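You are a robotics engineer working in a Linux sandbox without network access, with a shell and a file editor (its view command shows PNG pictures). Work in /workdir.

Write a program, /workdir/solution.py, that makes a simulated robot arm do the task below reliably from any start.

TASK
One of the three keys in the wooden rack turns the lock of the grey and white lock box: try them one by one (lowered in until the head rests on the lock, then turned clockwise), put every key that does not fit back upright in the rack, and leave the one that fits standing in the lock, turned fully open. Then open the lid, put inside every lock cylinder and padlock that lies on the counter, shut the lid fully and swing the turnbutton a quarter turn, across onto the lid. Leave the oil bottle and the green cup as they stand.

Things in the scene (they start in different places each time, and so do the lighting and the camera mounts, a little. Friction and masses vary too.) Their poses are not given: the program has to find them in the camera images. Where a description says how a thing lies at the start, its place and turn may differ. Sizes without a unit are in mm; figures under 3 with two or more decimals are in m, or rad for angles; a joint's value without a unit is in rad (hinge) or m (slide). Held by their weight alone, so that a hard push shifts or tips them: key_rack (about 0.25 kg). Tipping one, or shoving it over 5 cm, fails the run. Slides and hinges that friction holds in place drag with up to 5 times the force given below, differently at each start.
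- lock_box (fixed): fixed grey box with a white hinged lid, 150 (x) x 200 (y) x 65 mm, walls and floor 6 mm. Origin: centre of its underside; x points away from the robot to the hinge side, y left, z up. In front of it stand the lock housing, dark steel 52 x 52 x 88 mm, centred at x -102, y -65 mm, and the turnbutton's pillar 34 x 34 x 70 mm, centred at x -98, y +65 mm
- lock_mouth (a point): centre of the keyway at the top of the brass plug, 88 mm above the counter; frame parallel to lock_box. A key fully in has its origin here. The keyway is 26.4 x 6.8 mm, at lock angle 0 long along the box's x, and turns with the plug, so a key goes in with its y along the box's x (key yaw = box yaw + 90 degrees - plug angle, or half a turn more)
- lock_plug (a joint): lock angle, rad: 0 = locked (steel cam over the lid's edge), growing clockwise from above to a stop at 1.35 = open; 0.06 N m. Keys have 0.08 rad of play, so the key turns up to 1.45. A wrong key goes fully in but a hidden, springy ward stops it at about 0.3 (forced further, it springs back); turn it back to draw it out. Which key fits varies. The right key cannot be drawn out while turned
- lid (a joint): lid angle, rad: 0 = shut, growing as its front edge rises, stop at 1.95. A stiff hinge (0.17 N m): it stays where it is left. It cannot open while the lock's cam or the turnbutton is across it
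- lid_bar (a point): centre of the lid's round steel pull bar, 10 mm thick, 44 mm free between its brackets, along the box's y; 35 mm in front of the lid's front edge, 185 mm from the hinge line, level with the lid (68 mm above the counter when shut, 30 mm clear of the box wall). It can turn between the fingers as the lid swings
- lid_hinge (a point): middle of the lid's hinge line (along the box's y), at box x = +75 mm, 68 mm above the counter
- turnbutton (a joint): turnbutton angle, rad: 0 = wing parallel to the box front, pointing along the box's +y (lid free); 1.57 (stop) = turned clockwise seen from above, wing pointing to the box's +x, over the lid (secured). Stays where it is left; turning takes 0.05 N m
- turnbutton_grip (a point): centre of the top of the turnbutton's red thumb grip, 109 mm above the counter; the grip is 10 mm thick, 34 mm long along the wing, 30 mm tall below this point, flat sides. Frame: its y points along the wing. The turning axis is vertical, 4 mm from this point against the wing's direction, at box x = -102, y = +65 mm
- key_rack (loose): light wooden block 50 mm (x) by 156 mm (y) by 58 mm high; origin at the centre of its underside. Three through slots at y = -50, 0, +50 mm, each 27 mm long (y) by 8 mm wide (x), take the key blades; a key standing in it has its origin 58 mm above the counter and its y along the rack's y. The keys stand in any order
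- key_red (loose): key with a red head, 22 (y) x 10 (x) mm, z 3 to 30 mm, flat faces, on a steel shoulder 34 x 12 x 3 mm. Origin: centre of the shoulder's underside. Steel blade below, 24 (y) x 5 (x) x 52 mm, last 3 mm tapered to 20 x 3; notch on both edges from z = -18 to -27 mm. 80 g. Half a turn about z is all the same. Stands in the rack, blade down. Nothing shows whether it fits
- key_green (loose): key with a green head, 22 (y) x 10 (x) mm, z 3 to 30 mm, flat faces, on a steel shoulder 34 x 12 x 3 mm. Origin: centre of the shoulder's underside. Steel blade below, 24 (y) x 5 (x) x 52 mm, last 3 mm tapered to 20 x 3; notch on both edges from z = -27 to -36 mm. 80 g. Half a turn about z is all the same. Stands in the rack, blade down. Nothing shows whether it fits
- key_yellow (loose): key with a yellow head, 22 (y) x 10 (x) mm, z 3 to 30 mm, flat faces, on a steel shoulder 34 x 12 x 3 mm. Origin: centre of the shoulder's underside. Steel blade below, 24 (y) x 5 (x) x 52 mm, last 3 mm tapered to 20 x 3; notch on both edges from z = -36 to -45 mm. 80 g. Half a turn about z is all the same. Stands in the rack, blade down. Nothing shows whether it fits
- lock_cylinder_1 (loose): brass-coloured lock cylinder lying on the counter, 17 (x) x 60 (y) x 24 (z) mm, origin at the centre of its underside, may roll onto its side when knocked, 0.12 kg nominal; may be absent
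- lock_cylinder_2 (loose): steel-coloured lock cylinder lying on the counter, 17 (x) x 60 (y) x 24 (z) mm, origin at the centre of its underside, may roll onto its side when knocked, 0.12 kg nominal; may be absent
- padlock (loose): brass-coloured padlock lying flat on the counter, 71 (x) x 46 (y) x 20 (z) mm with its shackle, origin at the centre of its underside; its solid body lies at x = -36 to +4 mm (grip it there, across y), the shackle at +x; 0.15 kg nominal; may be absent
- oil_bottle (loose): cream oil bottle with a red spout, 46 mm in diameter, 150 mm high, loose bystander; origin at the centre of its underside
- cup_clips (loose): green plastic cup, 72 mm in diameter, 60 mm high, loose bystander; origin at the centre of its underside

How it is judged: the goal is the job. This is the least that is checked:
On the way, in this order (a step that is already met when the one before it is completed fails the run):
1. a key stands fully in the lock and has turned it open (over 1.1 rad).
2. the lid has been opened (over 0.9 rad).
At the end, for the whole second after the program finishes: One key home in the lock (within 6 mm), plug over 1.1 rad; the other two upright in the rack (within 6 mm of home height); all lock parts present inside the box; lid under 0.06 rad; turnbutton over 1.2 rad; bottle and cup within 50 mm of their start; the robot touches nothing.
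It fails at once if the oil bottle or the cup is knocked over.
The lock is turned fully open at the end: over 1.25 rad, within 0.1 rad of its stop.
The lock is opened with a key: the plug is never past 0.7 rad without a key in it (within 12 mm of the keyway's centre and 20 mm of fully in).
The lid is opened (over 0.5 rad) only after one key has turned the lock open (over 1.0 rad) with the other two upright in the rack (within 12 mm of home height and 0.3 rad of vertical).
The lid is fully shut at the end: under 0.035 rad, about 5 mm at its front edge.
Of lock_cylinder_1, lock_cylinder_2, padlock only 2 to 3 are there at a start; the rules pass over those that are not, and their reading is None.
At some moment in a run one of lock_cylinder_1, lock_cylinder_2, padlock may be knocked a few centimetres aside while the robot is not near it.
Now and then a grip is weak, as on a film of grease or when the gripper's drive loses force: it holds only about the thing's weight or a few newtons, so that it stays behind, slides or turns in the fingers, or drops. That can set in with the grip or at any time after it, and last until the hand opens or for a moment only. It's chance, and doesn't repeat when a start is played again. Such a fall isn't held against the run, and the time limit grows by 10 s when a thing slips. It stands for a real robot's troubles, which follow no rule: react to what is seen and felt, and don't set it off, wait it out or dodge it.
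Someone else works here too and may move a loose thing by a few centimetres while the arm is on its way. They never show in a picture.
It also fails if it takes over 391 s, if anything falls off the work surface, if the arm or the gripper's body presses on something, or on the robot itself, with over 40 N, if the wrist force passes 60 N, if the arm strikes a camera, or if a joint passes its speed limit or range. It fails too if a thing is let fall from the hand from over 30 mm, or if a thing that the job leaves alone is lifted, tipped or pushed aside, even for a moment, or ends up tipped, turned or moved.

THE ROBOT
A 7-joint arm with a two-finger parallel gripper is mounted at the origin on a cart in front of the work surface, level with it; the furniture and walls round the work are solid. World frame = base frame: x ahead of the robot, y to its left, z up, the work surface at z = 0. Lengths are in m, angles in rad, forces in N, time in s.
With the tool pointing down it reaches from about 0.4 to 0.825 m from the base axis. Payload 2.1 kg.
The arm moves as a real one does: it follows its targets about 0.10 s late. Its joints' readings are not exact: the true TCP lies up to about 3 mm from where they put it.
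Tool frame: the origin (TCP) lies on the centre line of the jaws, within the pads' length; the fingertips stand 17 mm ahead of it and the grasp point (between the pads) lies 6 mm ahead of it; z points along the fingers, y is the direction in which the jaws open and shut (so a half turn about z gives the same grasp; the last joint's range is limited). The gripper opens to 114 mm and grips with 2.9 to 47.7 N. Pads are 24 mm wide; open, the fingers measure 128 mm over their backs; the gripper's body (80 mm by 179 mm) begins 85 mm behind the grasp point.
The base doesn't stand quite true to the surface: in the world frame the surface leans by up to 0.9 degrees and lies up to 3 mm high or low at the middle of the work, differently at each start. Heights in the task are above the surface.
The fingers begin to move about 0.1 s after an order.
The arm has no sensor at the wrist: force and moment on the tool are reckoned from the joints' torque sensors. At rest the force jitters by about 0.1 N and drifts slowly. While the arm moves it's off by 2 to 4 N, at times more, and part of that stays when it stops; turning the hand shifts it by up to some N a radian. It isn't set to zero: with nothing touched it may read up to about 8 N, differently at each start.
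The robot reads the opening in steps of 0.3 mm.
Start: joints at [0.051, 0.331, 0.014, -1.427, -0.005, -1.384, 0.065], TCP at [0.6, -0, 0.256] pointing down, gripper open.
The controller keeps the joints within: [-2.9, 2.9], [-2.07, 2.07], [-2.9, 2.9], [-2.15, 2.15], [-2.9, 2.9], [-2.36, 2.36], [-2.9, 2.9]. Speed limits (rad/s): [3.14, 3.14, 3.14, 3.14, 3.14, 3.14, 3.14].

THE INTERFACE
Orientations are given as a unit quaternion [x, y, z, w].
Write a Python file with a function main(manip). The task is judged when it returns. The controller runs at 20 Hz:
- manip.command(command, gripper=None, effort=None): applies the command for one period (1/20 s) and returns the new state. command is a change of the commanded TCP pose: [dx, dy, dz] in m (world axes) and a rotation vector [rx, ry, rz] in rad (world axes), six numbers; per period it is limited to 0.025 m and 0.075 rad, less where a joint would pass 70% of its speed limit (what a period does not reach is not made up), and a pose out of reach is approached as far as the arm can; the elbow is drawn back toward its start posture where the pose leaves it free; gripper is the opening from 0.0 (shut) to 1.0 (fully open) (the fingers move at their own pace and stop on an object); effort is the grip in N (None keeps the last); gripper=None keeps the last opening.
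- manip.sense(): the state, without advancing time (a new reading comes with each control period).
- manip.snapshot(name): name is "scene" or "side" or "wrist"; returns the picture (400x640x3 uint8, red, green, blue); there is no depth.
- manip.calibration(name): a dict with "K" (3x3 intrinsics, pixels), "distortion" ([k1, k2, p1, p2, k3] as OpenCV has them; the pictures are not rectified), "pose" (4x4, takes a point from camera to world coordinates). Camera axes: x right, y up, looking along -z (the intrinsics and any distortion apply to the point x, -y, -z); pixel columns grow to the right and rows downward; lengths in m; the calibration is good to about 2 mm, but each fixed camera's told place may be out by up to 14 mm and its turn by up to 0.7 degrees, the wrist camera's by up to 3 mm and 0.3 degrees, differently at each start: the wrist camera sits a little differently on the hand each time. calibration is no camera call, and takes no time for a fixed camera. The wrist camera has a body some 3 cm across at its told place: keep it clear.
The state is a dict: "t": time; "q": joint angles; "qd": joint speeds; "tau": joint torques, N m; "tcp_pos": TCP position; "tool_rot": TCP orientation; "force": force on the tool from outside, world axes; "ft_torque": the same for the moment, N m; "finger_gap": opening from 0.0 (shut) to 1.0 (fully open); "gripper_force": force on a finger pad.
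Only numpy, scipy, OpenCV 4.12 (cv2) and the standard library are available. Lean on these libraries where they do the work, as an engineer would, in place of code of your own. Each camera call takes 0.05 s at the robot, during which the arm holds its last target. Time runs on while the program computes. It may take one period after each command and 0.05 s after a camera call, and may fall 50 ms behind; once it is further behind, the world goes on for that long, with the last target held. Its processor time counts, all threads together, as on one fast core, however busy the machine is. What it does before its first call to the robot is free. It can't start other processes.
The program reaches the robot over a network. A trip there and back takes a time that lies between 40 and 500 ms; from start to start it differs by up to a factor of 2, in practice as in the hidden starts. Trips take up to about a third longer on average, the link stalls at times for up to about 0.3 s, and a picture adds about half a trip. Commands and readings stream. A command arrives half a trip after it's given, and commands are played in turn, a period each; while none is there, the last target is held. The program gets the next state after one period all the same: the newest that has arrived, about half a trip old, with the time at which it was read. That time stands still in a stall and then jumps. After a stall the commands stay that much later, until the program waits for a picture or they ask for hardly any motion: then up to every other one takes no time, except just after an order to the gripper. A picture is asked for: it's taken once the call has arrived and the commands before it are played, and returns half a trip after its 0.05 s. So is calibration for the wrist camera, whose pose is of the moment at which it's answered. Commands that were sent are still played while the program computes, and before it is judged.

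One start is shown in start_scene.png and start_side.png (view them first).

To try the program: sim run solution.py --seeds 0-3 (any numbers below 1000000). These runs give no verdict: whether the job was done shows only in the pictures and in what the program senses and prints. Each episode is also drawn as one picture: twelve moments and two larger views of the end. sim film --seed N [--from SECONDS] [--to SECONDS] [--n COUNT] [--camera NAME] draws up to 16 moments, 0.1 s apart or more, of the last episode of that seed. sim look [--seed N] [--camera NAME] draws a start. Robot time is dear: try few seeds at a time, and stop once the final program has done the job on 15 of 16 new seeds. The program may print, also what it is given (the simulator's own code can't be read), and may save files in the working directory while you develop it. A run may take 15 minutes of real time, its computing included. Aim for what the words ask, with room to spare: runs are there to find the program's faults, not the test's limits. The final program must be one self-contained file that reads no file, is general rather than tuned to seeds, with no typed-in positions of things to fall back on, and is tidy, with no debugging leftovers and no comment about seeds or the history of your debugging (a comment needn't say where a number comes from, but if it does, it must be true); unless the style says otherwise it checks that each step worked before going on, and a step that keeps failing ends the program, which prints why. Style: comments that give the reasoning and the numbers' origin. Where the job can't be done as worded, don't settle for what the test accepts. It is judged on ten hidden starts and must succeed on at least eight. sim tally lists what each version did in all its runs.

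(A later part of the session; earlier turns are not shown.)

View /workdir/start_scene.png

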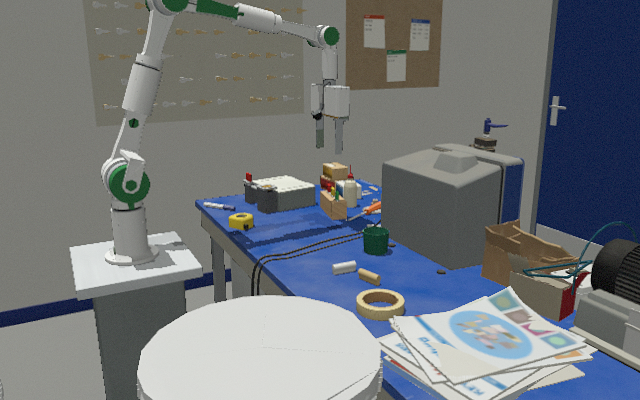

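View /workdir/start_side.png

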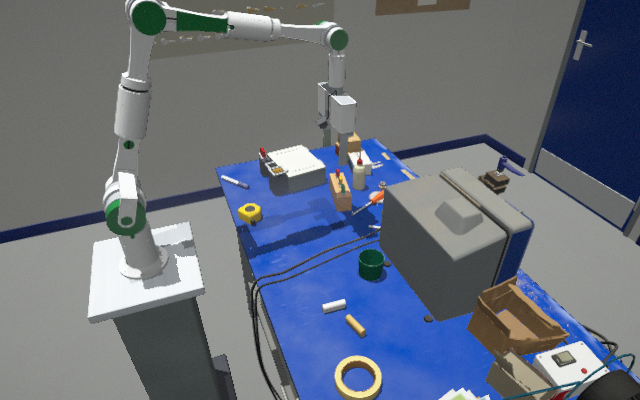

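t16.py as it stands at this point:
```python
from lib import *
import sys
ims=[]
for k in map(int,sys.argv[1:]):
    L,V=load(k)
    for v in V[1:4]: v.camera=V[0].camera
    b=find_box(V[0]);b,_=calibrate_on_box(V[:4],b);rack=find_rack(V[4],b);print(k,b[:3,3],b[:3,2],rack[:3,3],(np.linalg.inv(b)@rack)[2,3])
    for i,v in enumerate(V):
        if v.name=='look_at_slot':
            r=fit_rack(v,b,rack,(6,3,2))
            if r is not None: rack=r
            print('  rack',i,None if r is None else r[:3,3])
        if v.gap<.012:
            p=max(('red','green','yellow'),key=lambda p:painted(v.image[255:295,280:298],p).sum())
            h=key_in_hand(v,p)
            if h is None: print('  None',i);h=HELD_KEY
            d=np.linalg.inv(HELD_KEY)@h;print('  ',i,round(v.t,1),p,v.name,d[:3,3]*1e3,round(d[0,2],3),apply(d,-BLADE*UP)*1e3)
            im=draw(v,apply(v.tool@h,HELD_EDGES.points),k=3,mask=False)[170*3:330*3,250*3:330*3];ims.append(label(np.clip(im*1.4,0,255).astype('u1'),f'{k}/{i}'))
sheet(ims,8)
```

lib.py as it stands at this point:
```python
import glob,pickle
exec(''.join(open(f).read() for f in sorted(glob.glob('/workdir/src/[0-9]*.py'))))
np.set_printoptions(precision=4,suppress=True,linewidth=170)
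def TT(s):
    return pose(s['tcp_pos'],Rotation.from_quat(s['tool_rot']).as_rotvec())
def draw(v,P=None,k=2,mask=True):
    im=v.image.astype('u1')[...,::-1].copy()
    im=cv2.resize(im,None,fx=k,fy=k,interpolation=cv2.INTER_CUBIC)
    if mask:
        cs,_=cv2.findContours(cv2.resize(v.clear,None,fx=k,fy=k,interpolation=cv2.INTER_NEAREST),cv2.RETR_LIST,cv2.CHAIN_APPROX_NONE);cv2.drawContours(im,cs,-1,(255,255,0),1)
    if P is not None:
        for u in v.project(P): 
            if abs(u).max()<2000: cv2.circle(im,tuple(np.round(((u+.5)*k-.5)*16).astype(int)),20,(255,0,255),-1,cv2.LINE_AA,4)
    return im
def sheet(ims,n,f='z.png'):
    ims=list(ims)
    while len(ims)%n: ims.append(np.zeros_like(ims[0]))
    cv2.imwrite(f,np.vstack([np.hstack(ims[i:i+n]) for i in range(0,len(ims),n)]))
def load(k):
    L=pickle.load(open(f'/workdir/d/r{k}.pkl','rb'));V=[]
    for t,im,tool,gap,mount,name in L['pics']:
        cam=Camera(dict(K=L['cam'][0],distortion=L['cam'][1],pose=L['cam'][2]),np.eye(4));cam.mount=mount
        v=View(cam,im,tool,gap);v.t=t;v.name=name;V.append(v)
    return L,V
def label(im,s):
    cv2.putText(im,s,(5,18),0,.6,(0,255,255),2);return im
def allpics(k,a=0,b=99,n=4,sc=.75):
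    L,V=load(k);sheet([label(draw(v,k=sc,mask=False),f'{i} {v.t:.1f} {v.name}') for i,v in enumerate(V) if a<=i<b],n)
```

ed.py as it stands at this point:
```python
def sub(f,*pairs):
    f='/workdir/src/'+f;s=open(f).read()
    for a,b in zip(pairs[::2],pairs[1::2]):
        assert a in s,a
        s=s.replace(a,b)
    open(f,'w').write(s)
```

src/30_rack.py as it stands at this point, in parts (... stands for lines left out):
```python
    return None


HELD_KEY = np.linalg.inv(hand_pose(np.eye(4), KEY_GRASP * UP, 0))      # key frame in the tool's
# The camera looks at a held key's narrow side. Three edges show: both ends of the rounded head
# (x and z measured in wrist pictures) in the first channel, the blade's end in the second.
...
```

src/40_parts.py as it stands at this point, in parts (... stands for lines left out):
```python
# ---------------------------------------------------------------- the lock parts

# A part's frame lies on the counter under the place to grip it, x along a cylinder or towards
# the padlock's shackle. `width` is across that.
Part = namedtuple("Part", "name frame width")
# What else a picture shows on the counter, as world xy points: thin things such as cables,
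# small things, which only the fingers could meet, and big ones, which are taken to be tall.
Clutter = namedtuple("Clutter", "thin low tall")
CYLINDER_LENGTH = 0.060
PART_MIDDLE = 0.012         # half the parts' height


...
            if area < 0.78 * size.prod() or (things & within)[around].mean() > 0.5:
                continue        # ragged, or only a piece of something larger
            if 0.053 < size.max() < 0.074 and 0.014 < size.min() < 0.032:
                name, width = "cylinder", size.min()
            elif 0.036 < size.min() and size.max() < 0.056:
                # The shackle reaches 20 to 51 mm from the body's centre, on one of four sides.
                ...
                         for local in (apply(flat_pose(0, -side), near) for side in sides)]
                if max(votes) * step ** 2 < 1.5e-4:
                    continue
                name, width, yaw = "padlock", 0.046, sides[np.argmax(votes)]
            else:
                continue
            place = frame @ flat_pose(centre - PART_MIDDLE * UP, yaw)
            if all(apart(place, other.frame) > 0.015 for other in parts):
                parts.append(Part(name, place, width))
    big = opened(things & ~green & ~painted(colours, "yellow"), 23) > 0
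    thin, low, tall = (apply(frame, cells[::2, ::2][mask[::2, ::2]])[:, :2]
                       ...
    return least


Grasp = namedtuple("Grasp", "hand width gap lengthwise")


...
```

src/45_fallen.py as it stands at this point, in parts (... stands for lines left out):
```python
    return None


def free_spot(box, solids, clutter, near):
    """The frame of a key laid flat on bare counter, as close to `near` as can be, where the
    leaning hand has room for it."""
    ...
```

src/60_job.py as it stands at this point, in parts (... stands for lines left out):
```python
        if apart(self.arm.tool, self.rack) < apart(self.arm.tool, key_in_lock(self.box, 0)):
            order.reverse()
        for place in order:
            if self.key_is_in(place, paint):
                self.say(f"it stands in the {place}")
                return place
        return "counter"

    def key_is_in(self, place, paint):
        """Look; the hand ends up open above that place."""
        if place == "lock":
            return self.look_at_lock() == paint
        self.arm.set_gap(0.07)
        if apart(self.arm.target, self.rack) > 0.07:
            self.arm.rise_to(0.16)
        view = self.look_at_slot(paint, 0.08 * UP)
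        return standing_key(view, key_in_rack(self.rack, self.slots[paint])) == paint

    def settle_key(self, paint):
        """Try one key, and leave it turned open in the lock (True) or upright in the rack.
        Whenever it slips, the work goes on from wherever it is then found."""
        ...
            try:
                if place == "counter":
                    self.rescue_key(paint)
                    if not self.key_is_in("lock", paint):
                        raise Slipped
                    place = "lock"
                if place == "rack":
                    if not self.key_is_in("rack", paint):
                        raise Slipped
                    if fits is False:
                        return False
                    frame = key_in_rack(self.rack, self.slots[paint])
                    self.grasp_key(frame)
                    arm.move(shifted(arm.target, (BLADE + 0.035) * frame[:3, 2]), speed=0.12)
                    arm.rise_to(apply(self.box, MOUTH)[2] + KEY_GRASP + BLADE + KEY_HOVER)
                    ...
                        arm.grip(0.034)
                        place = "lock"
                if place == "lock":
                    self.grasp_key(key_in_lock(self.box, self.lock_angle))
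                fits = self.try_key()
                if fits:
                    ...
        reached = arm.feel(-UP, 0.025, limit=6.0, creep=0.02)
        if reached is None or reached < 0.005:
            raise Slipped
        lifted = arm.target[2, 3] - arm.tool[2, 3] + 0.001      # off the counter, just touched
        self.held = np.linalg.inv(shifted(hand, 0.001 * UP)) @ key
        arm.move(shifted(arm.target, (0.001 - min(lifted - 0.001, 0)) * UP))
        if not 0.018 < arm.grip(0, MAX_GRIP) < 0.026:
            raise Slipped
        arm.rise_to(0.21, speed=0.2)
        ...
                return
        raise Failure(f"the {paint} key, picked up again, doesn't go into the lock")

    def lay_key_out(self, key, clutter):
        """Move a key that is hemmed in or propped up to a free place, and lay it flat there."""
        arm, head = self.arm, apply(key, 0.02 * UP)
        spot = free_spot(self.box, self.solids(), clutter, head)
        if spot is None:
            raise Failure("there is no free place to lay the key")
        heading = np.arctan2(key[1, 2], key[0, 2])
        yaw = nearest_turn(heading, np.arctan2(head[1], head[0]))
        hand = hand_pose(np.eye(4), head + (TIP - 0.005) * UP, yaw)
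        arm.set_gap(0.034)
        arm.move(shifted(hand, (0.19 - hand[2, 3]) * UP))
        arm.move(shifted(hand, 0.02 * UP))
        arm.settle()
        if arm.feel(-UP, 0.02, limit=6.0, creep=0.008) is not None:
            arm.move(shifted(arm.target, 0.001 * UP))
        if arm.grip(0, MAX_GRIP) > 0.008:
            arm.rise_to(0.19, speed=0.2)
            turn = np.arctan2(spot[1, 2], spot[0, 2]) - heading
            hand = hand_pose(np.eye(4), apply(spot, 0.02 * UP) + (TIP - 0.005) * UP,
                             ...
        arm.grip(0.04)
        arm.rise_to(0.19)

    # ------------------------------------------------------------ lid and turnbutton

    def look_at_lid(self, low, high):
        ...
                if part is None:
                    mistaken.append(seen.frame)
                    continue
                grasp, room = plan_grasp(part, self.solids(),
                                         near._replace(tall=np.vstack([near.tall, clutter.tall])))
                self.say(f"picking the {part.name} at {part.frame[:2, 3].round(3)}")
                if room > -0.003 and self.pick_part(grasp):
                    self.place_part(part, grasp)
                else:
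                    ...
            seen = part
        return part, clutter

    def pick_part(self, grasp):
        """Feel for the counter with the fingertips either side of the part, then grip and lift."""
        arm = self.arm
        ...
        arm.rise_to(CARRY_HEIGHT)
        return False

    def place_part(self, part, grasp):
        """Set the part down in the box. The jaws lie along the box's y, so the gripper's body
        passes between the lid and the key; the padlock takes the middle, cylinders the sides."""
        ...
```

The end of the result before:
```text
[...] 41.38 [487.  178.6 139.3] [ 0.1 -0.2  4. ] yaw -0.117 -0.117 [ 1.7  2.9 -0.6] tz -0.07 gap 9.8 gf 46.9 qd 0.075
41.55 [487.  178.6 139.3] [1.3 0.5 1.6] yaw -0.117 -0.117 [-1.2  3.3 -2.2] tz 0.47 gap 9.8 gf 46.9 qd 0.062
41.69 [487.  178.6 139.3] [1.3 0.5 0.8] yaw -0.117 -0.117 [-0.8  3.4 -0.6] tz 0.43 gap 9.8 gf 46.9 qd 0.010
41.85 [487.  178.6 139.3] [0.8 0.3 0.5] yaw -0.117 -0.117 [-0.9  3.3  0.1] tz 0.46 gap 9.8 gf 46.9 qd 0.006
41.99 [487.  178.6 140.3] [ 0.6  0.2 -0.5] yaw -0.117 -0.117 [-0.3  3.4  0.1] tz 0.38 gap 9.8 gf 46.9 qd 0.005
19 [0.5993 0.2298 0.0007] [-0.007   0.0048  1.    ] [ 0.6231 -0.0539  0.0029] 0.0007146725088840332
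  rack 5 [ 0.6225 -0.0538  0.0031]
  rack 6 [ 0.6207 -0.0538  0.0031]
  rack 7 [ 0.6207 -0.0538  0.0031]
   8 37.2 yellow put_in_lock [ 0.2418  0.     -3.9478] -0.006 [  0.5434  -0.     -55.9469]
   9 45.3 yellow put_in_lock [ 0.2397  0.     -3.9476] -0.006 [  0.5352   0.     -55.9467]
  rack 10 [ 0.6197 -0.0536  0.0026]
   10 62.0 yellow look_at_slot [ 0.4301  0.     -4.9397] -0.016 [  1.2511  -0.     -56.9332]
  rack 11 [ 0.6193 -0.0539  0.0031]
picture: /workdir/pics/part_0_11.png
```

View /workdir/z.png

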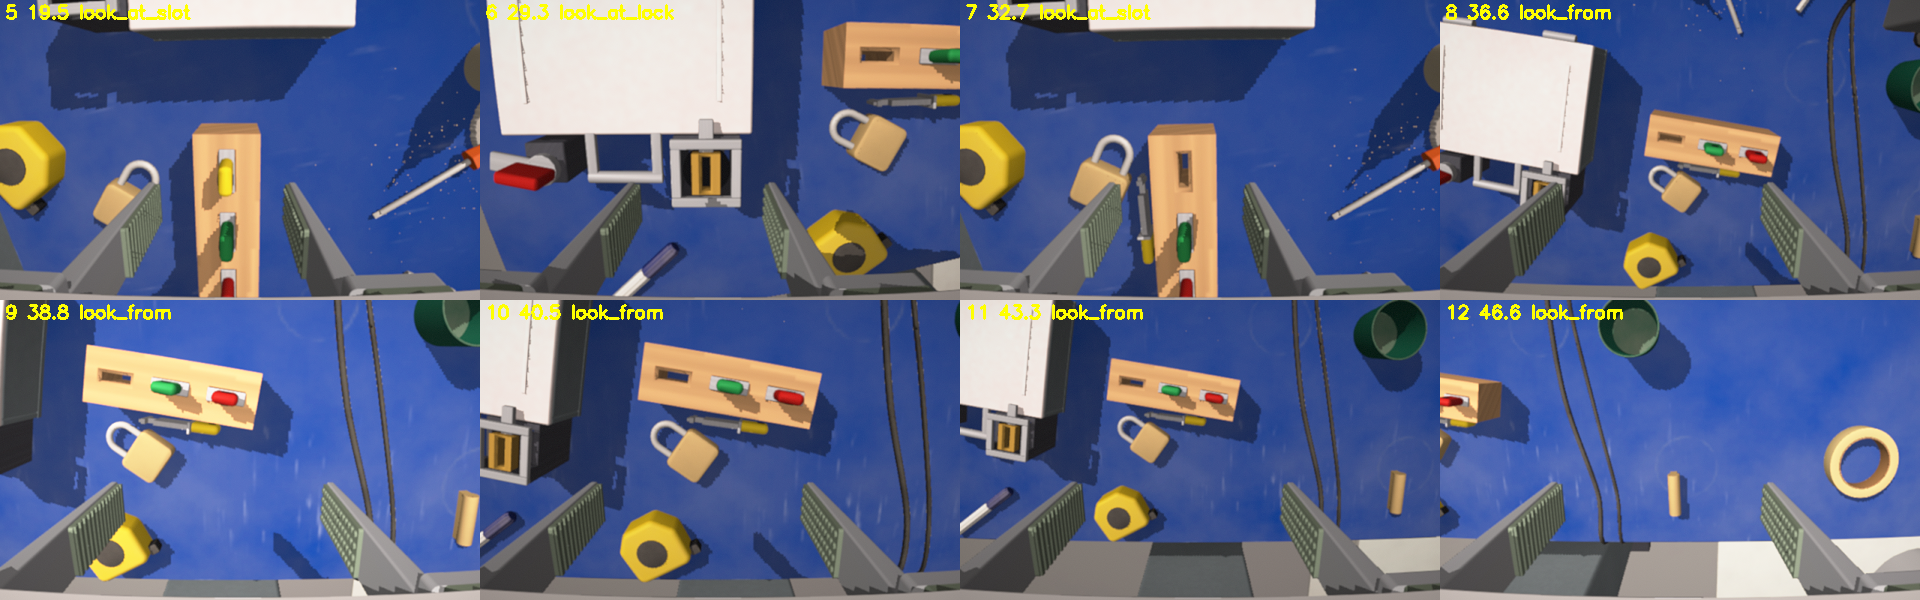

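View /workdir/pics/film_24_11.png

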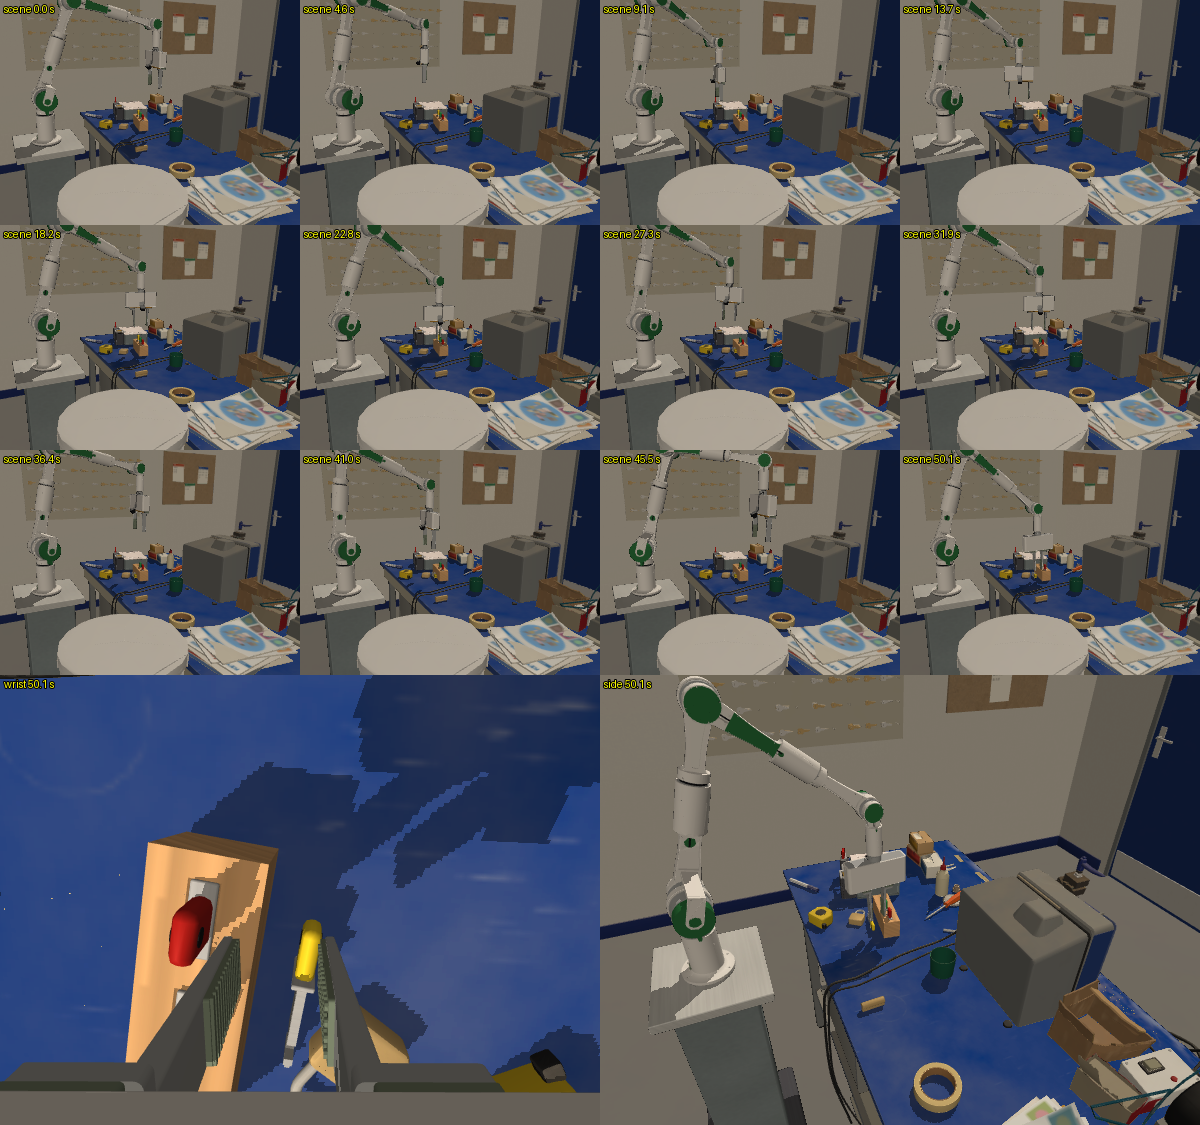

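```bash
cd /workdir; python3 t16.py 19 18 15 13 12 11 10| grep -v '  rack'; cat > t20.py <<'E'
from lib import *
import sys
for k in map(int,sys.argv[1:]):
    L,V=load(k)
    for v in V[1:4]: v.camera=V[0].camera
    b0=find_box(V[0]);b,sh=calibrate_on_box(V[:4],b0);d=np.linalg.inv(V[0].camera.told_mount)@V[0].camera.mount
    print(k,round(sh,2),apply(b0,MOUTH)*1e3,apply(b,MOUTH)*1e3,(V[0].camera.mount-V[0].camera.told_mount)[:3,3]*1e3,Rotation.from_matrix(d[:3,:3]).as_rotvec()*1e3,V[0].camera.matrix[0,0])
E
python3 t20.py 19 18 15 13 12 11 10
```

View /workdir/z.png

```text
19 [0.5993 0.2298 0.0007] [-0.007   0.0048  1.    ] [ 0.6231 -0.0539  0.0029] 0.0007146725088840332
   8 37.2 yellow put_in_lock [ 0.2418  0.     -3.9478] -0.006 [  0.5434  -0.     -55.9469]
   9 45.3 yellow put_in_lock [ 0.2397  0.     -3.9476] -0.006 [  0.5352   0.     -55.9467]
   10 62.0 yellow look_at_slot [ 0.4301  0.     -4.9397] -0.016 [  1.2511  -0.     -56.9332]
18 [0.5505 0.3049 0.0012] [ 0.0134 -0.0069  0.9999] [ 0.5602  0.0644 -0.0003] 0.00035346741820035336
   10 45.8 yellow put_in_lock [-0.1412 -0.      0.6986] 0.002 [ -0.2373  -0.     -51.3013]
15 [0.5732 0.3208 0.0053] [-0.0048 -0.0161  0.9999] [0.5073 0.1023 0.0019] 0.0004488421156068367
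   6 27.8 green put_in_lock [-0.0062  0.     -0.3739] 0.002 [ -0.0889  -0.     -52.3738]
   7 44.9 green look_at_slot [ 0.2797 -0.     -2.1838] -0.007 [  0.6275  -0.     -54.1827]
   10 63.9 red put_in_lock [-0.2354  0.      0.6601] 0.005 [ -0.4971   0.     -51.3393]
   11 80.1 red look_at_slot [ 0.0275  0.     -0.5543] -0.002 [  0.1472   0.     -52.5542]
   14 98.4 yellow put_in_lock [-0.1565  0.      0.0483] 0.006 [ -0.4855   0.     -51.9506]
13 [0.5453 0.2369 0.0045] [ 0.0145 -0.0023  0.9999] [0.6151 0.0193 0.0035] 0.0005049883641517188
   6 26.3 green put_in_lock [ 0.1234 -0.     -0.76  ] -0.003 [  0.273   -0.     -52.7598]
   7 43.4 green look_at_slot [ 0.2081  0.     -3.3883] -0.009 [  0.6612   0.     -55.3863]
   10 61.6 red put_in_lock [-0.1075  0.     -0.9296] -0.001 [ -0.0682  -0.     -52.9296]
   11 78.7 red look_at_slot [-0.0506 -0.     -1.9412] -0.004 [  0.1513  -0.     -53.9408]
   14 96.6 yellow put_in_lock [-0.1566  0.      0.9329] 0.005 [ -0.4106   0.     -51.0664]
   15 113.3 yellow look_at_slot [-0.1471  0.      0.2116] 0.005 [ -0.3988   0.     -51.7878]
   16 115.3 yellow survey_rack [-0.3833 -0.      0.2412] 0.014 [ -1.1248   0.     -51.7535]
   17 117.5 yellow look_at_slot [-0.1563  0.      0.2008] 0.005 [ -0.3984   0.     -51.7986]
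   18 119.5 yellow survey_rack [-0.3833  0.      0.2412] 0.014 [ -1.1249   0.     -51.7535]
   19 122.0 yellow look_at_slot [-0.1561  0.      0.2002] 0.005 [ -0.4001   0.     -51.7992]
   20 123.9 yellow survey_rack [-0.3833  0.      0.2412] 0.014 [ -1.1248   0.     -51.7535]
   21 126.1 yellow look_at_slot [-0.1611 -0.      0.2008] 0.005 [ -0.4126  -0.     -51.7986]
   22 128.0 yellow survey_rack [-0.3914  0.      0.2283] 0.015 [ -1.1481   0.     -51.7662]
12 [ 0.5357  0.2863 -0.0021] [-0.0141 -0.0053  0.9999] [ 0.6229  0.0747 -0.001 ] 0.0009442486473837004
   6 28.2 red put_in_lock [-0.0098 -0.      0.6   ] -0.001 [  0.0494  -0.     -51.3999]
   7 45.2 red look_at_slot [ 0.1936  0.     -0.4856] -0.009 [  0.6469   0.     -52.4836]
   10 63.9 green put_in_lock [ 0.0872 -0.     -0.3379] -0.002 [  0.1801   0.     -52.3378]
   11 83.4 green look_at_slot [ 0.2283  0.     -1.7067] -0.01 [  0.7371   0.     -53.7042]
   14 102.6 yellow put_in_lock [ 0.0329 -0.      0.4204] -0.002 [  0.1527  -0.     -51.5795]
11 [0.5591 0.3078 0.0052] [ 0.0039 -0.0139  0.9999] [ 0.6013 -0.0515  0.001 ] 0.0009238637966617401
   6 29.2 green put_in_lock [ 0.1577 -0.      0.7413] -0.002 [  0.2854   0.     -51.2585]
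10 [0.5589 0.2835 0.0013] [ 0.0016 -0.0144  0.9999] [ 0.5695  0.0228 -0.0015] 0.0009493278783445129
   6 27.4 green put_in_lock [-0.0707 -0.     -1.731 ] 0.002 [ -0.1998  -0.     -53.7308]
19 0.93 [490.9068 178.2117  88.4409] [489.51   178.1013  88.1463] [-0.8859 -0.2531 -0.008 ] [-0.9405 -0.8828 -0.2646] 445.17371286602247
18 0.91 [440.2811 254.6279  89.8527] [441.9448 253.4753  90.2864] [ 1.1975  2.1061 -0.0684] [ 0.1284  1.8071 -3.3891] 445.17371286602247
15 0.88 [463.9876 264.471   92.9891] [464.639  265.3113  91.869 ] [-0.3998  1.6411 -0.2136] [ 2.6612  5.2892 -3.9688] 445.17371286602247
13 0.94 [441.7012 174.7393  93.1214] [441.7766 176.2956  93.8673] [-0.0766 -0.732  -0.0157] [-0.0963  1.1943 -3.6863] 445.17371286602247
12 0.84 [435.4812 215.9345  85.8156] [435.0914 216.8488  84.1684] [-1.177   0.2536 -0.1064] [ 2.8102  2.265  -1.9585] 445.17371286602247
11 0.88 [445.345  260.5011  93.5949] [447.1443 261.5846  93.0097] [ 0.836  -0.796  -0.1125] [ 2.1128  0.3485 -2.6507] 445.17371286602247
10 0.95 [454.6181 224.1736  88.8239] [452.0556 225.8907  88.6513] [-2.6253 -0.7912 -0.0668] [ 0.1432  2.0755 -2.0716] 445.17371286602247
```

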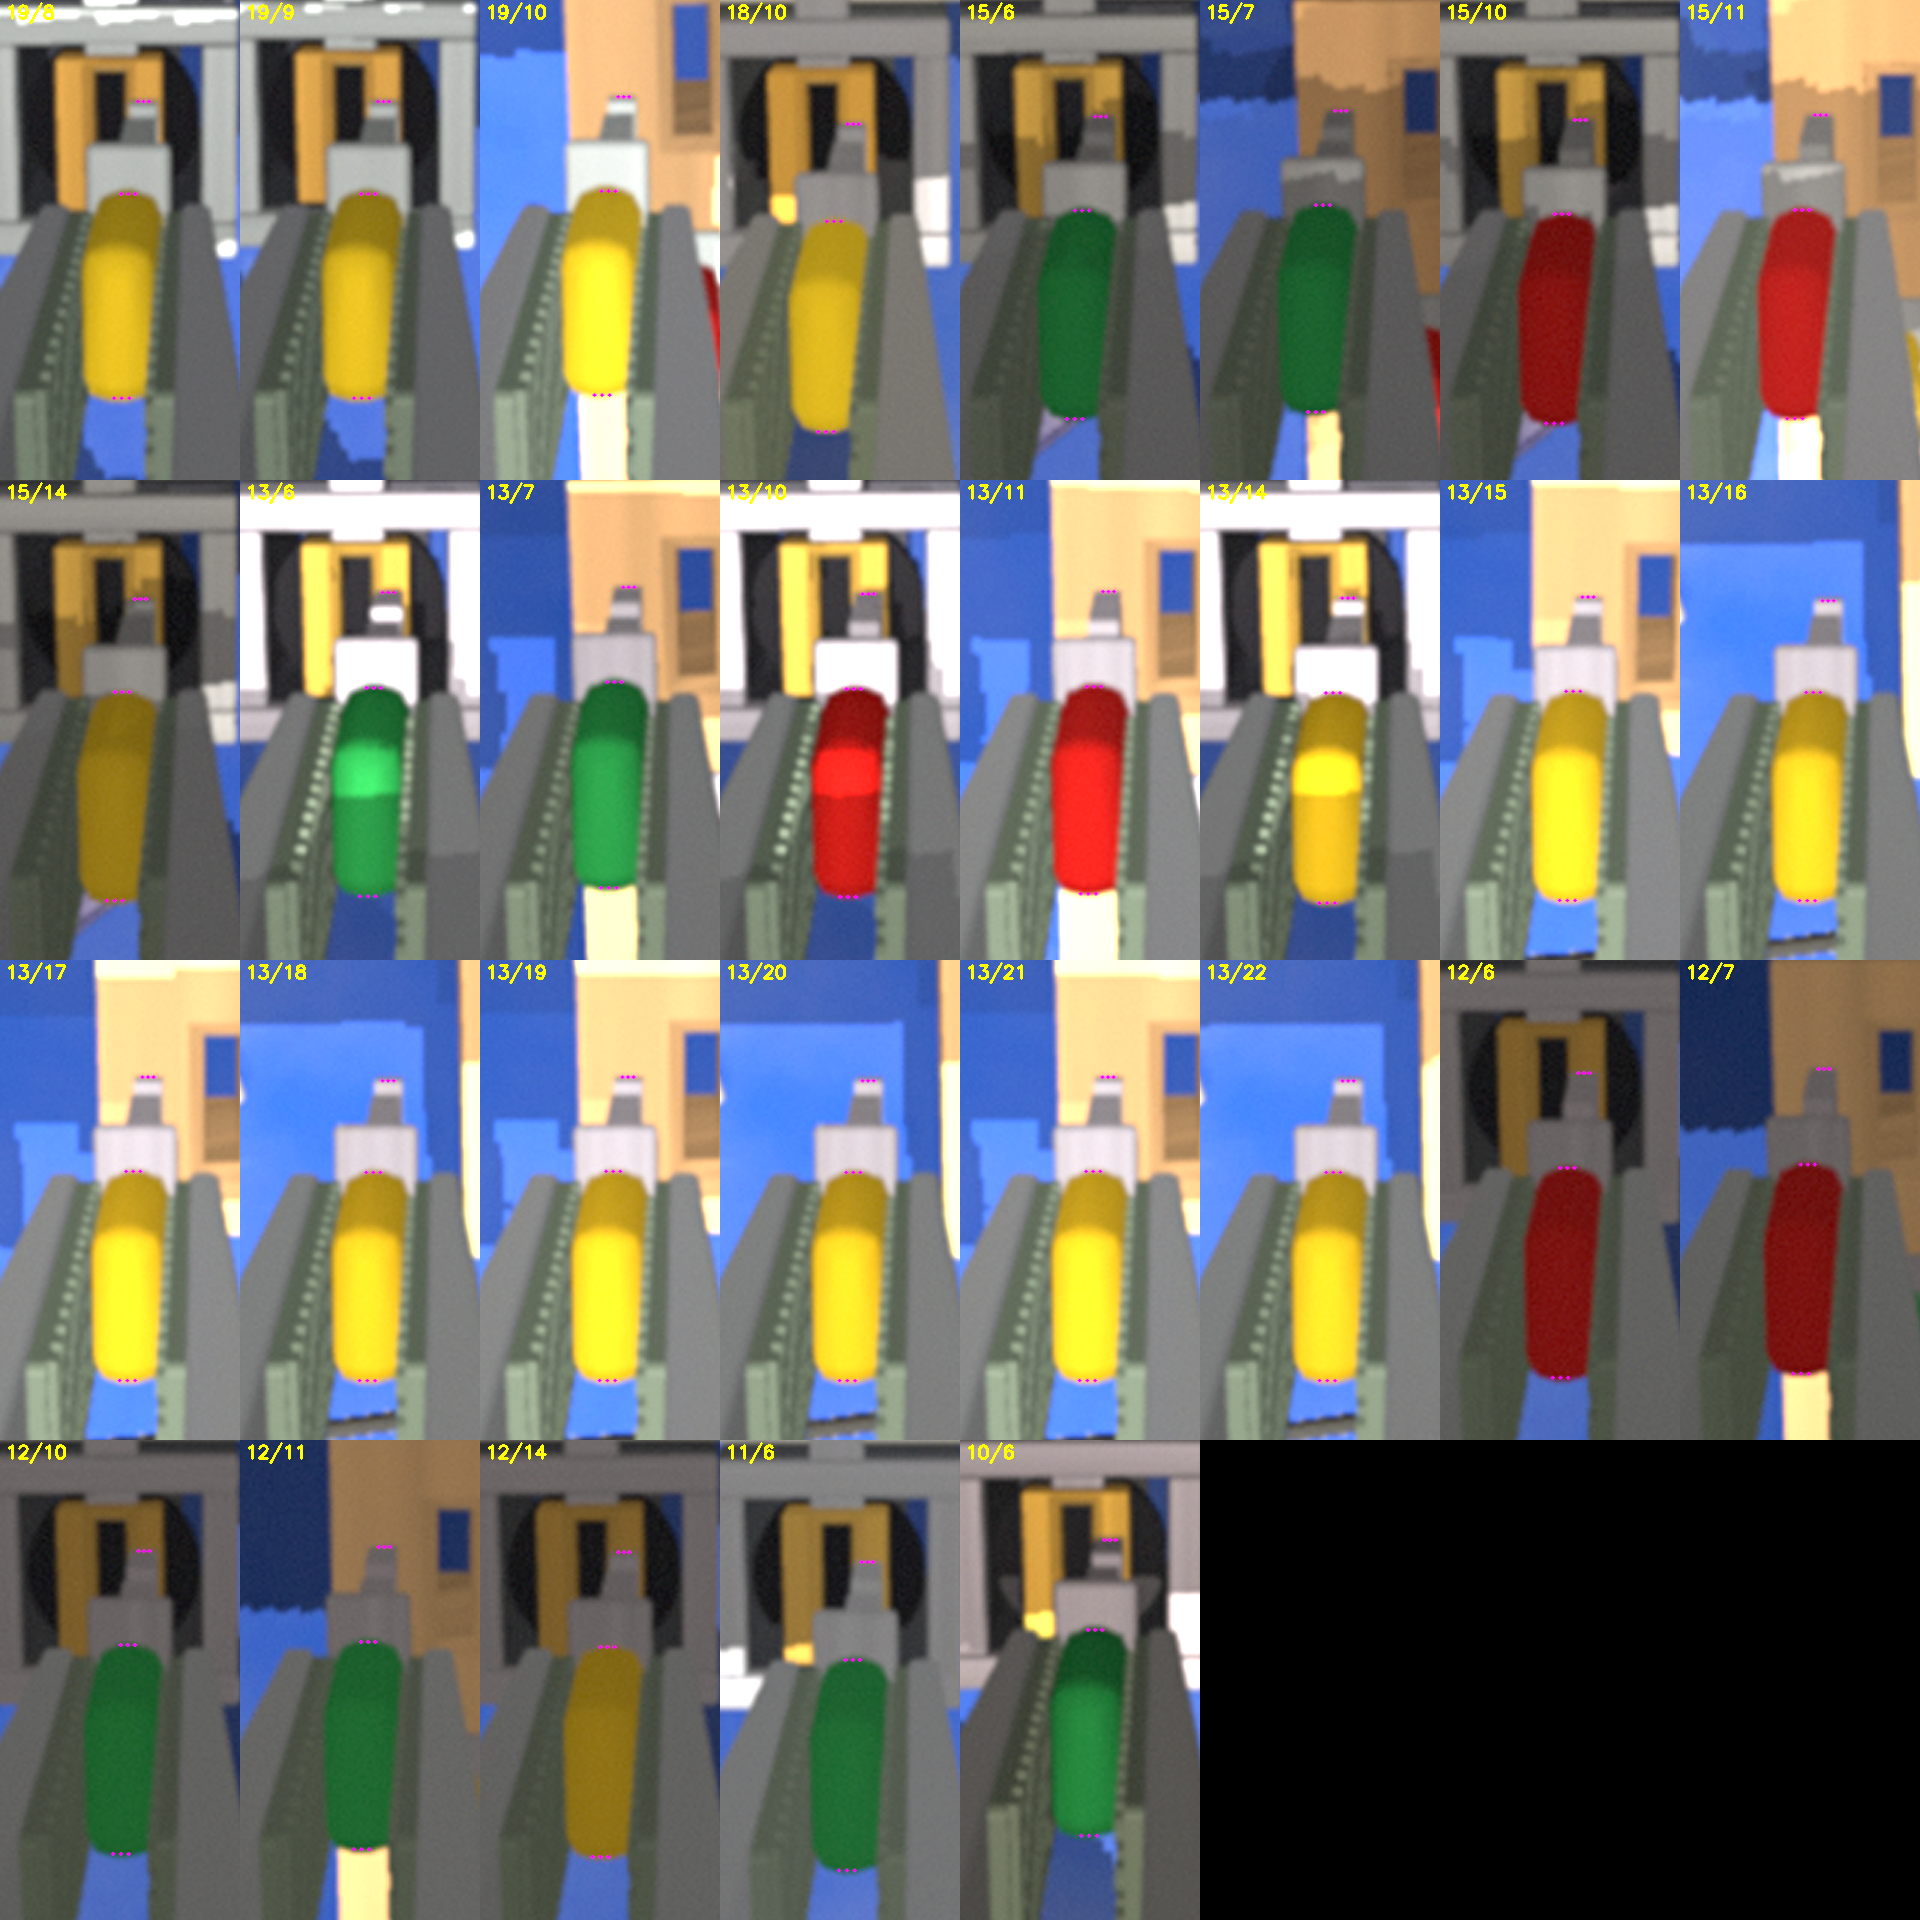

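```bash
cd /workdir; python3 - <<'E'
from ed import sub
sub('30_rack.py','''HELD_KEY = np''','''def centred_on_key(view, frame):
    """`frame` slid along the rack's slot, which is 3 mm longer than the blade, to where the
    shoulder of the key standing in it really is. The camera faces that shoulder's +x end."""
    end = line((0.017, -0.005, 0), (0.017, 0.005, 0), (-1, 0, 0), np.negative(WARM), 0.001)
    x, share = fit_edges([view], lambda x, _: moved(end, frame @ pose((x[0], 0, 0))),
                         [0.0015], (5, 2), enough=len(end.points))
    return frame @ pose((x[0], 0, 0)) if share > 0.5 else frame


HELD_KEY = np''')
sub('40_parts.py','''# the padlock's shackle. `width` is across that.
Part = namedtuple("Part", "name frame width")''','''# the padlock's shackle. It can be gripped across its width at the offsets in `spots` along x,
# and, if `ends`, end to end.
Part = namedtuple("Part", "name frame length width spots ends")''','CYLINDER_LENGTH = 0.060\n','',
'name, width = "cylinder", size.min()','name, length, width = "cylinder", 0.060, size.min()',
'name, width, yaw = "padlock", 0.046, sides[np.argmax(votes)]','name, length, width, yaw = "padlock", 0.040, 0.046, sides[np.argmax(votes)]',
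'Part(name, place, width)','Part(name, place, length, width, (0, 0.008, -0.008), name == "cylinder")')
s=open('src/40_parts.py').read()
a=s.index('Grasp = namedtuple')
s=s[:a]+'''# The hand's pose, the width it will close on, its opening beforehand, and its least clearance.
Grasp = namedtuple("Grasp", "hand width gap lengthwise room")


def plan_grasp(part, solids, clutter):
    """The grasp that leaves the hand most room, with the fingertips on the counter. Upright and
    across the part is best; leaning, off centre or end to end only where it is crowded. The
    costs are weighted so that a millimetre too little room outweighs a small compromise."""
    local = apply(np.linalg.inv(part.frame), np.c_[clutter.low, np.zeros(len(clutter.low))])
    own = (abs(local[:, 0]) < part.length / 2 + 0.009) & (abs(local[:, 1]) < part.width / 2 + 0.007)
    far = np.linalg.norm(clutter.tall - part.frame[:2, 3], axis=1) > 0.04
    columns = clutter_columns(clutter.low[~own], clutter.tall[far], 0.04)
    bearing = np.arctan2(part.frame[1, 3], part.frame[0, 3])
    holds = [(0.4 * bool(rank), (x, 0, 0), turn, part.width)
             for rank, x in enumerate(part.spots) for turn in (0, np.pi)]
    if part.ends:
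        holds += [(1.5 + 100 * abs(y), (0, y, 0), turn, part.length)
                  for y in (0, 0.006, -0.006) for turn in (np.pi / 2, -np.pi / 2)]
    leans = ((0, 0, 0), (0, 0.25, 0), (0, -0.25, 0), (0.15, 0, 0), (-0.15, 0, 0))
    options = []
    for (cost, place, turn, width), lean, spare in itertools.product(holds, leans, (0.022, 0.011)):
        hand = hand_pose(part.frame, place, turn) @ pose(0, lean) @ pose(-TIP * UP)
        twist = abs(hand_yaw(hand) - bearing)       # the last joint's angle, near enough
        cramped = max(NEAREST_REACH - np.hypot(*apply(hand, -0.25 * UP)[:2]), 0)      # the wrist
        if twist < 2.6:
            cost += np.abs(lean) @ (10, 4, 0) + 0.3 * (spare < 0.02) + 0.1 * twist + 200 * cramped
            options.append((cost, Grasp(hand, width, width + spare, abs(turn) == np.pi / 2, None)))
    least, best = np.inf, None
    for cost, grasp in sorted(options, key=lambda option: option[0]):
        if cost >= least:
            break
        fingers, body = (clearance(apply(grasp.hand, points), solids, columns)
                         for points in hand_points(grasp.gap))
        cost += 400 * (max(0.005 - fingers, 0) + max(0.007 - body, 0))
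        if cost < least:
            least, best = cost, grasp._replace(room=min(fingers, body))
    return best

'''
open('src/40_parts.py','w').write(s)

s=open('src/45_fallen.py').read()
a=s.index('def free_spot')
s=s[:a]+'''def key_as_part(key, box):
    """A fallen key as something to grasp from above: by its head, or, if it lies on the counter,
    by its blade or end to end."""
    heading, head = np.arctan2(key[1, 2], key[0, 2]), apply(key, HEAD_MIDDLE)
    height = apply(np.linalg.inv(box), head)[2]
    if height < 0.022 and abs(key[2, 2]) < 0.3:
        return Part("key", on_counter(box, apply(key, -0.011 * UP), heading), 0.082, 0.024,
                    (0.029, -0.018), True)
    frame = on_counter(box, head, heading) @ pose(max(height - 0.008, 0) * UP)
    return Part("key", frame, 0.06, 0.024, (0.002,), False)


def free_spot(box, solids, clutter, part, grasp):
    """The hand's pose for laying a key, held with this grasp, on bare counter nearby where the
    leaning hand has room for it. It is rolled a little, so that a key on its edge falls flat."""
    things = cKDTree(clutter.thin)
    columns = clutter_columns(clutter.low, clutter.tall, 0.07)
    points = np.vstack(hand_points(grasp.gap))
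    places = itertools.product(np.arange(0.42, 0.57, 0.03), np.arange(-0.42, 0.1, 0.03))
    for x, y in sorted(places, key=lambda place: np.linalg.norm(place - part.frame[:2, 3])):
        bearing = np.arctan2(y, x)
        for side in (-1, 1):
            frame = on_counter(box, (x, y, 0), bearing + side * np.pi / 2)
            key = frame @ lying_frame((0.0275, 0, 0.007), 0, LYING_TILT)
            axis = apply(key, np.linspace(-BLADE, 0.03, 6)[:, None] * UP)
            if things.query(axis[:, :2])[0].min() < 0.03 or clearance(axis, solids, []) < 0.05:
                continue
            for roll in (0.5, -0.5):
                hand = frame @ pose(0, (roll, 0, 0)) @ np.linalg.inv(part.frame) @ grasp.hand
                if (abs(hand_yaw(hand) - bearing) < 2.4
                        and NEAREST_REACH < np.hypot(*apply(hand, -0.25 * UP)[:2]) < 0.65
                        and clearance(apply(hand, points), solids, columns) > 0.008
                        and all(leaning_grasp(key @ pose((shift, 0, 0)), box, solids, clutter)
                                is not None for shift in (-0.012, 0.012))):
                    return hand
    return None

'''
open('src/45_fallen.py','w').write(s)

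s=open('src/60_job.py').read()
a=s.index('    def lay_key_out');b=s.index('    # ------------------------------------------------------------ lid and')
s=s[:a]+'''    def lay_key_out(self, key, clutter):
        """Move a key that is hemmed in, on edge or propped up to a free place, and lay it flat."""
        arm, part = self.arm, key_as_part(key, self.box)
        grasp = plan_grasp(part, self.solids(), clutter)
        hand = free_spot(self.box, self.solids(), clutter, part, grasp)
        if hand is None:
            raise Failure("there is no free place to lay the key")
        if self.pick_up(grasp, 0.003):
            arm.move(shifted(hand, (CARRY_HEIGHT - hand[2, 3]) * UP))
            above = 0.03 if part.ends else 0.07
            arm.move(shifted(hand, above * UP))
            arm.grip(0, 8.0)        # lightly, so that a hanging blade swings level as it lands
            arm.feel(-UP, above + 0.005, limit=6.0, creep=0.02)
            arm.grip(grasp.width + 0.025)
            arm.rise_to(CARRY_HEIGHT)

'''+s[b:]
a=s.index('    def pick_part');b=s.index('    def place_part')
s=s[:a]+'''    def pick_up(self, grasp, thinnest):
        """Feel for the counter with the fingertips either side of a thing, then grip and lift.
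        True if something of at least the `thinnest` width came along."""
        arm = self.arm
        if grasp.room < -0.008:
            raise Failure("there is no room for the hand round what it has to pick up")
        arm.set_gap(grasp.gap)
        arm.move(shifted(grasp.hand, (CARRY_HEIGHT - grasp.hand[2, 3]) * UP))
        # Start feeling above the parts, or in a tight place above the rack and the box. The
        # counter's height is known to about 7 mm, and a part's top is 17 mm up or more.
        above, early, late = 0.034 if grasp.room > 0.004 else 0.095, 0.011, 0.006
        arm.move(shifted(grasp.hand, above * UP))
        arm.settle()
        reached = arm.feel(-UP, above + late, limit=6.0, creep=0.015)
        if reached is not None:
            arm.move(shifted(arm.target, 0.002 * UP))
        if reached is None or reached > above - early:
            if thinnest < arm.grip(0, MAX_GRIP) < grasp.width + 0.012:
                arm.rise_to(CARRY_HEIGHT, speed=0.25)
                if arm.gap > thinnest:
                    return True
        arm.grip(grasp.gap)
        arm.rise_to(CARRY_HEIGHT)
        return False

'''+s[b:]
open('src/60_job.py','w').write(s)
sub('60_job.py','''                grasp, room = plan_grasp(part, self.solids(),
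                                         near._replace''','''                grasp = plan_grasp(part, self.solids(),
                                   near._replace''','if room > -0.003 and self.pick_part(grasp):','if self.pick_up(grasp, grasp.width - 0.012):',
'''        lifted = arm.target[2, 3] - arm.tool[2, 3] + 0.001      # off the counter, just touched
        self.held = np.linalg.inv(shifted(hand, 0.001 * UP)) @ key
        arm.move(shifted(arm.target, (0.001 - min(lifted - 0.001, 0)) * UP))
''','''        self.held = np.linalg.inv(shifted(hand, 0.001 * UP)) @ key      # just off the counter
''',
'''        view = self.look_at_slot(paint, 0.08 * UP)
        return standing_key(view, key_in_rack(self.rack, self.slots[paint])) == paint
''','''        view = self.look_at_slot(paint, 0.08 * UP)
        frame = centred_on_key(view, key_in_rack(self.rack, self.slots[paint]))
        return frame if standing_key(view, frame) == paint else None
''','''    def key_is_in(self, place, paint):
        """Look; the hand ends up open above that place."""
        if place == "lock":
            return self.look_at_lock() == paint
''','''    def see_key(self, place, paint):
        """The key's frame if it is seen standing in this place, else None. The hand ends up
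        open above it."""
        if place == "lock":
            there = self.look_at_lock() == paint
            return key_in_lock(self.box, self.lock_angle) if there else None
''','if self.key_is_in(place, paint):','if self.see_key(place, paint) is not None:',
'if not self.key_is_in("lock", paint):','if self.see_key("lock", paint) is None:',
'''                    if not self.key_is_in("rack", paint):
''','''                    frame = self.see_key("rack", paint)
                    if frame is None:
''','''                    frame = key_in_rack(self.rack, self.slots[paint])
                    self.grasp_key''','''                    self.grasp_key''',
'self.grasp_key(key_in_lock(self.box, self.lock_angle))','self.grasp_key(key_in_lock(self.box, self.lock_angle) @ pose(KEYWAY_AIM / 2))')
E
cat > t21.py <<'E'
from lib import *
for k in (19,15,13,12):
    L,V=load(k)
    for v in V[1:4]: v.camera=V[0].camera
    b=find_box(V[0]);b,_=calibrate_on_box(V[:4],b);rack=find_rack(V[4],b);o=[]
    for v in V:
        if v.name=='look_at_slot' and v.gap>.05:
            rack=fit_rack(v,b,rack,(6,3,2));s=min(SLOTS,key=lambda s:apart(key_in_rack(rack,s),v.tool));f=key_in_rack(rack,s)
            o.append(round(float((np.linalg.inv(f)@centred_on_key(v,f))[0,3]*1e3),2))
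    print(k,o)
L,V=load(17)
for v in V[1:4]: v.camera=V[0].camera
b=find_box(V[0]);b,_=calibrate_on_box(V[:4],b);rack=find_rack(V[11],b)
j=Job.__new__(Job);j.box=b;j.rack=rack;j.lid=0
known = [apply(frame, corners(np.subtract(low, 0.002), np.add(high, 0.002))) for frame, low, high in j.solids()]
C=Clutter(*map(np.vstack,zip(*[find_parts(v,b,known)[1] for v in V[11:13]])))
key=fallen_key(V[9:11],b,'yellow',head_patches(V[8],b,'yellow',.03)[0]);print(key,apply(np.linalg.inv(b)@key,HEAD_MIDDLE))
p=key_as_part(key,b);g=plan_grasp(p,j.solids(),C);print(p,g)
import time;t=time.time();print(free_spot(b,j.solids(),C,p,g),time.time()-t)
E
python3 t21.py
```

```text
19 [0.38, 1.39, 1.43, 1.81]
15 [0.18, 1.24, -0.45, 0.18, -0.26]
13 [0.25, 0.9, -0.34, 0.06, -0.22]
12 [-0.27, 0.66, -0.48, 0.41, 0.06]
[[ 0.9993 -0.01    0.0362  0.4825]
 [ 0.0376  0.2665 -0.9631  0.0117]
 [ 0.      0.9638  0.2667  0.0103]
 [ 0.      0.      0.      1.    ]] [-0.0514 -0.2853  0.0197]
Part(name='key', frame=array([[ 0.0376,  0.9993, -0.0012,  0.4821],
       [-0.9993,  0.0376,  0.0046,  0.0222],
       [ 0.0046,  0.001 ,  1.    , -0.0052],
       [ 0.    ,  0.    ,  0.    ,  1.    ]]), length=0.082, width=0.024, spots=(0.029, -0.018), ends=True) Grasp(hand=array([[ 0.9993,  0.0376,  0.0012,  0.4761],
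       [ 0.0376, -0.9993, -0.0046,  0.0221],
       [ 0.001 ,  0.0046, -1.    ,  0.0118],
       [ 0.    ,  0.    ,  0.    ,  1.    ]]), width=0.082, gap=0.10400000000000001, lengthwise=True, room=np.float64(-0.0017514827306577066))
None 0.03746843338012695
```

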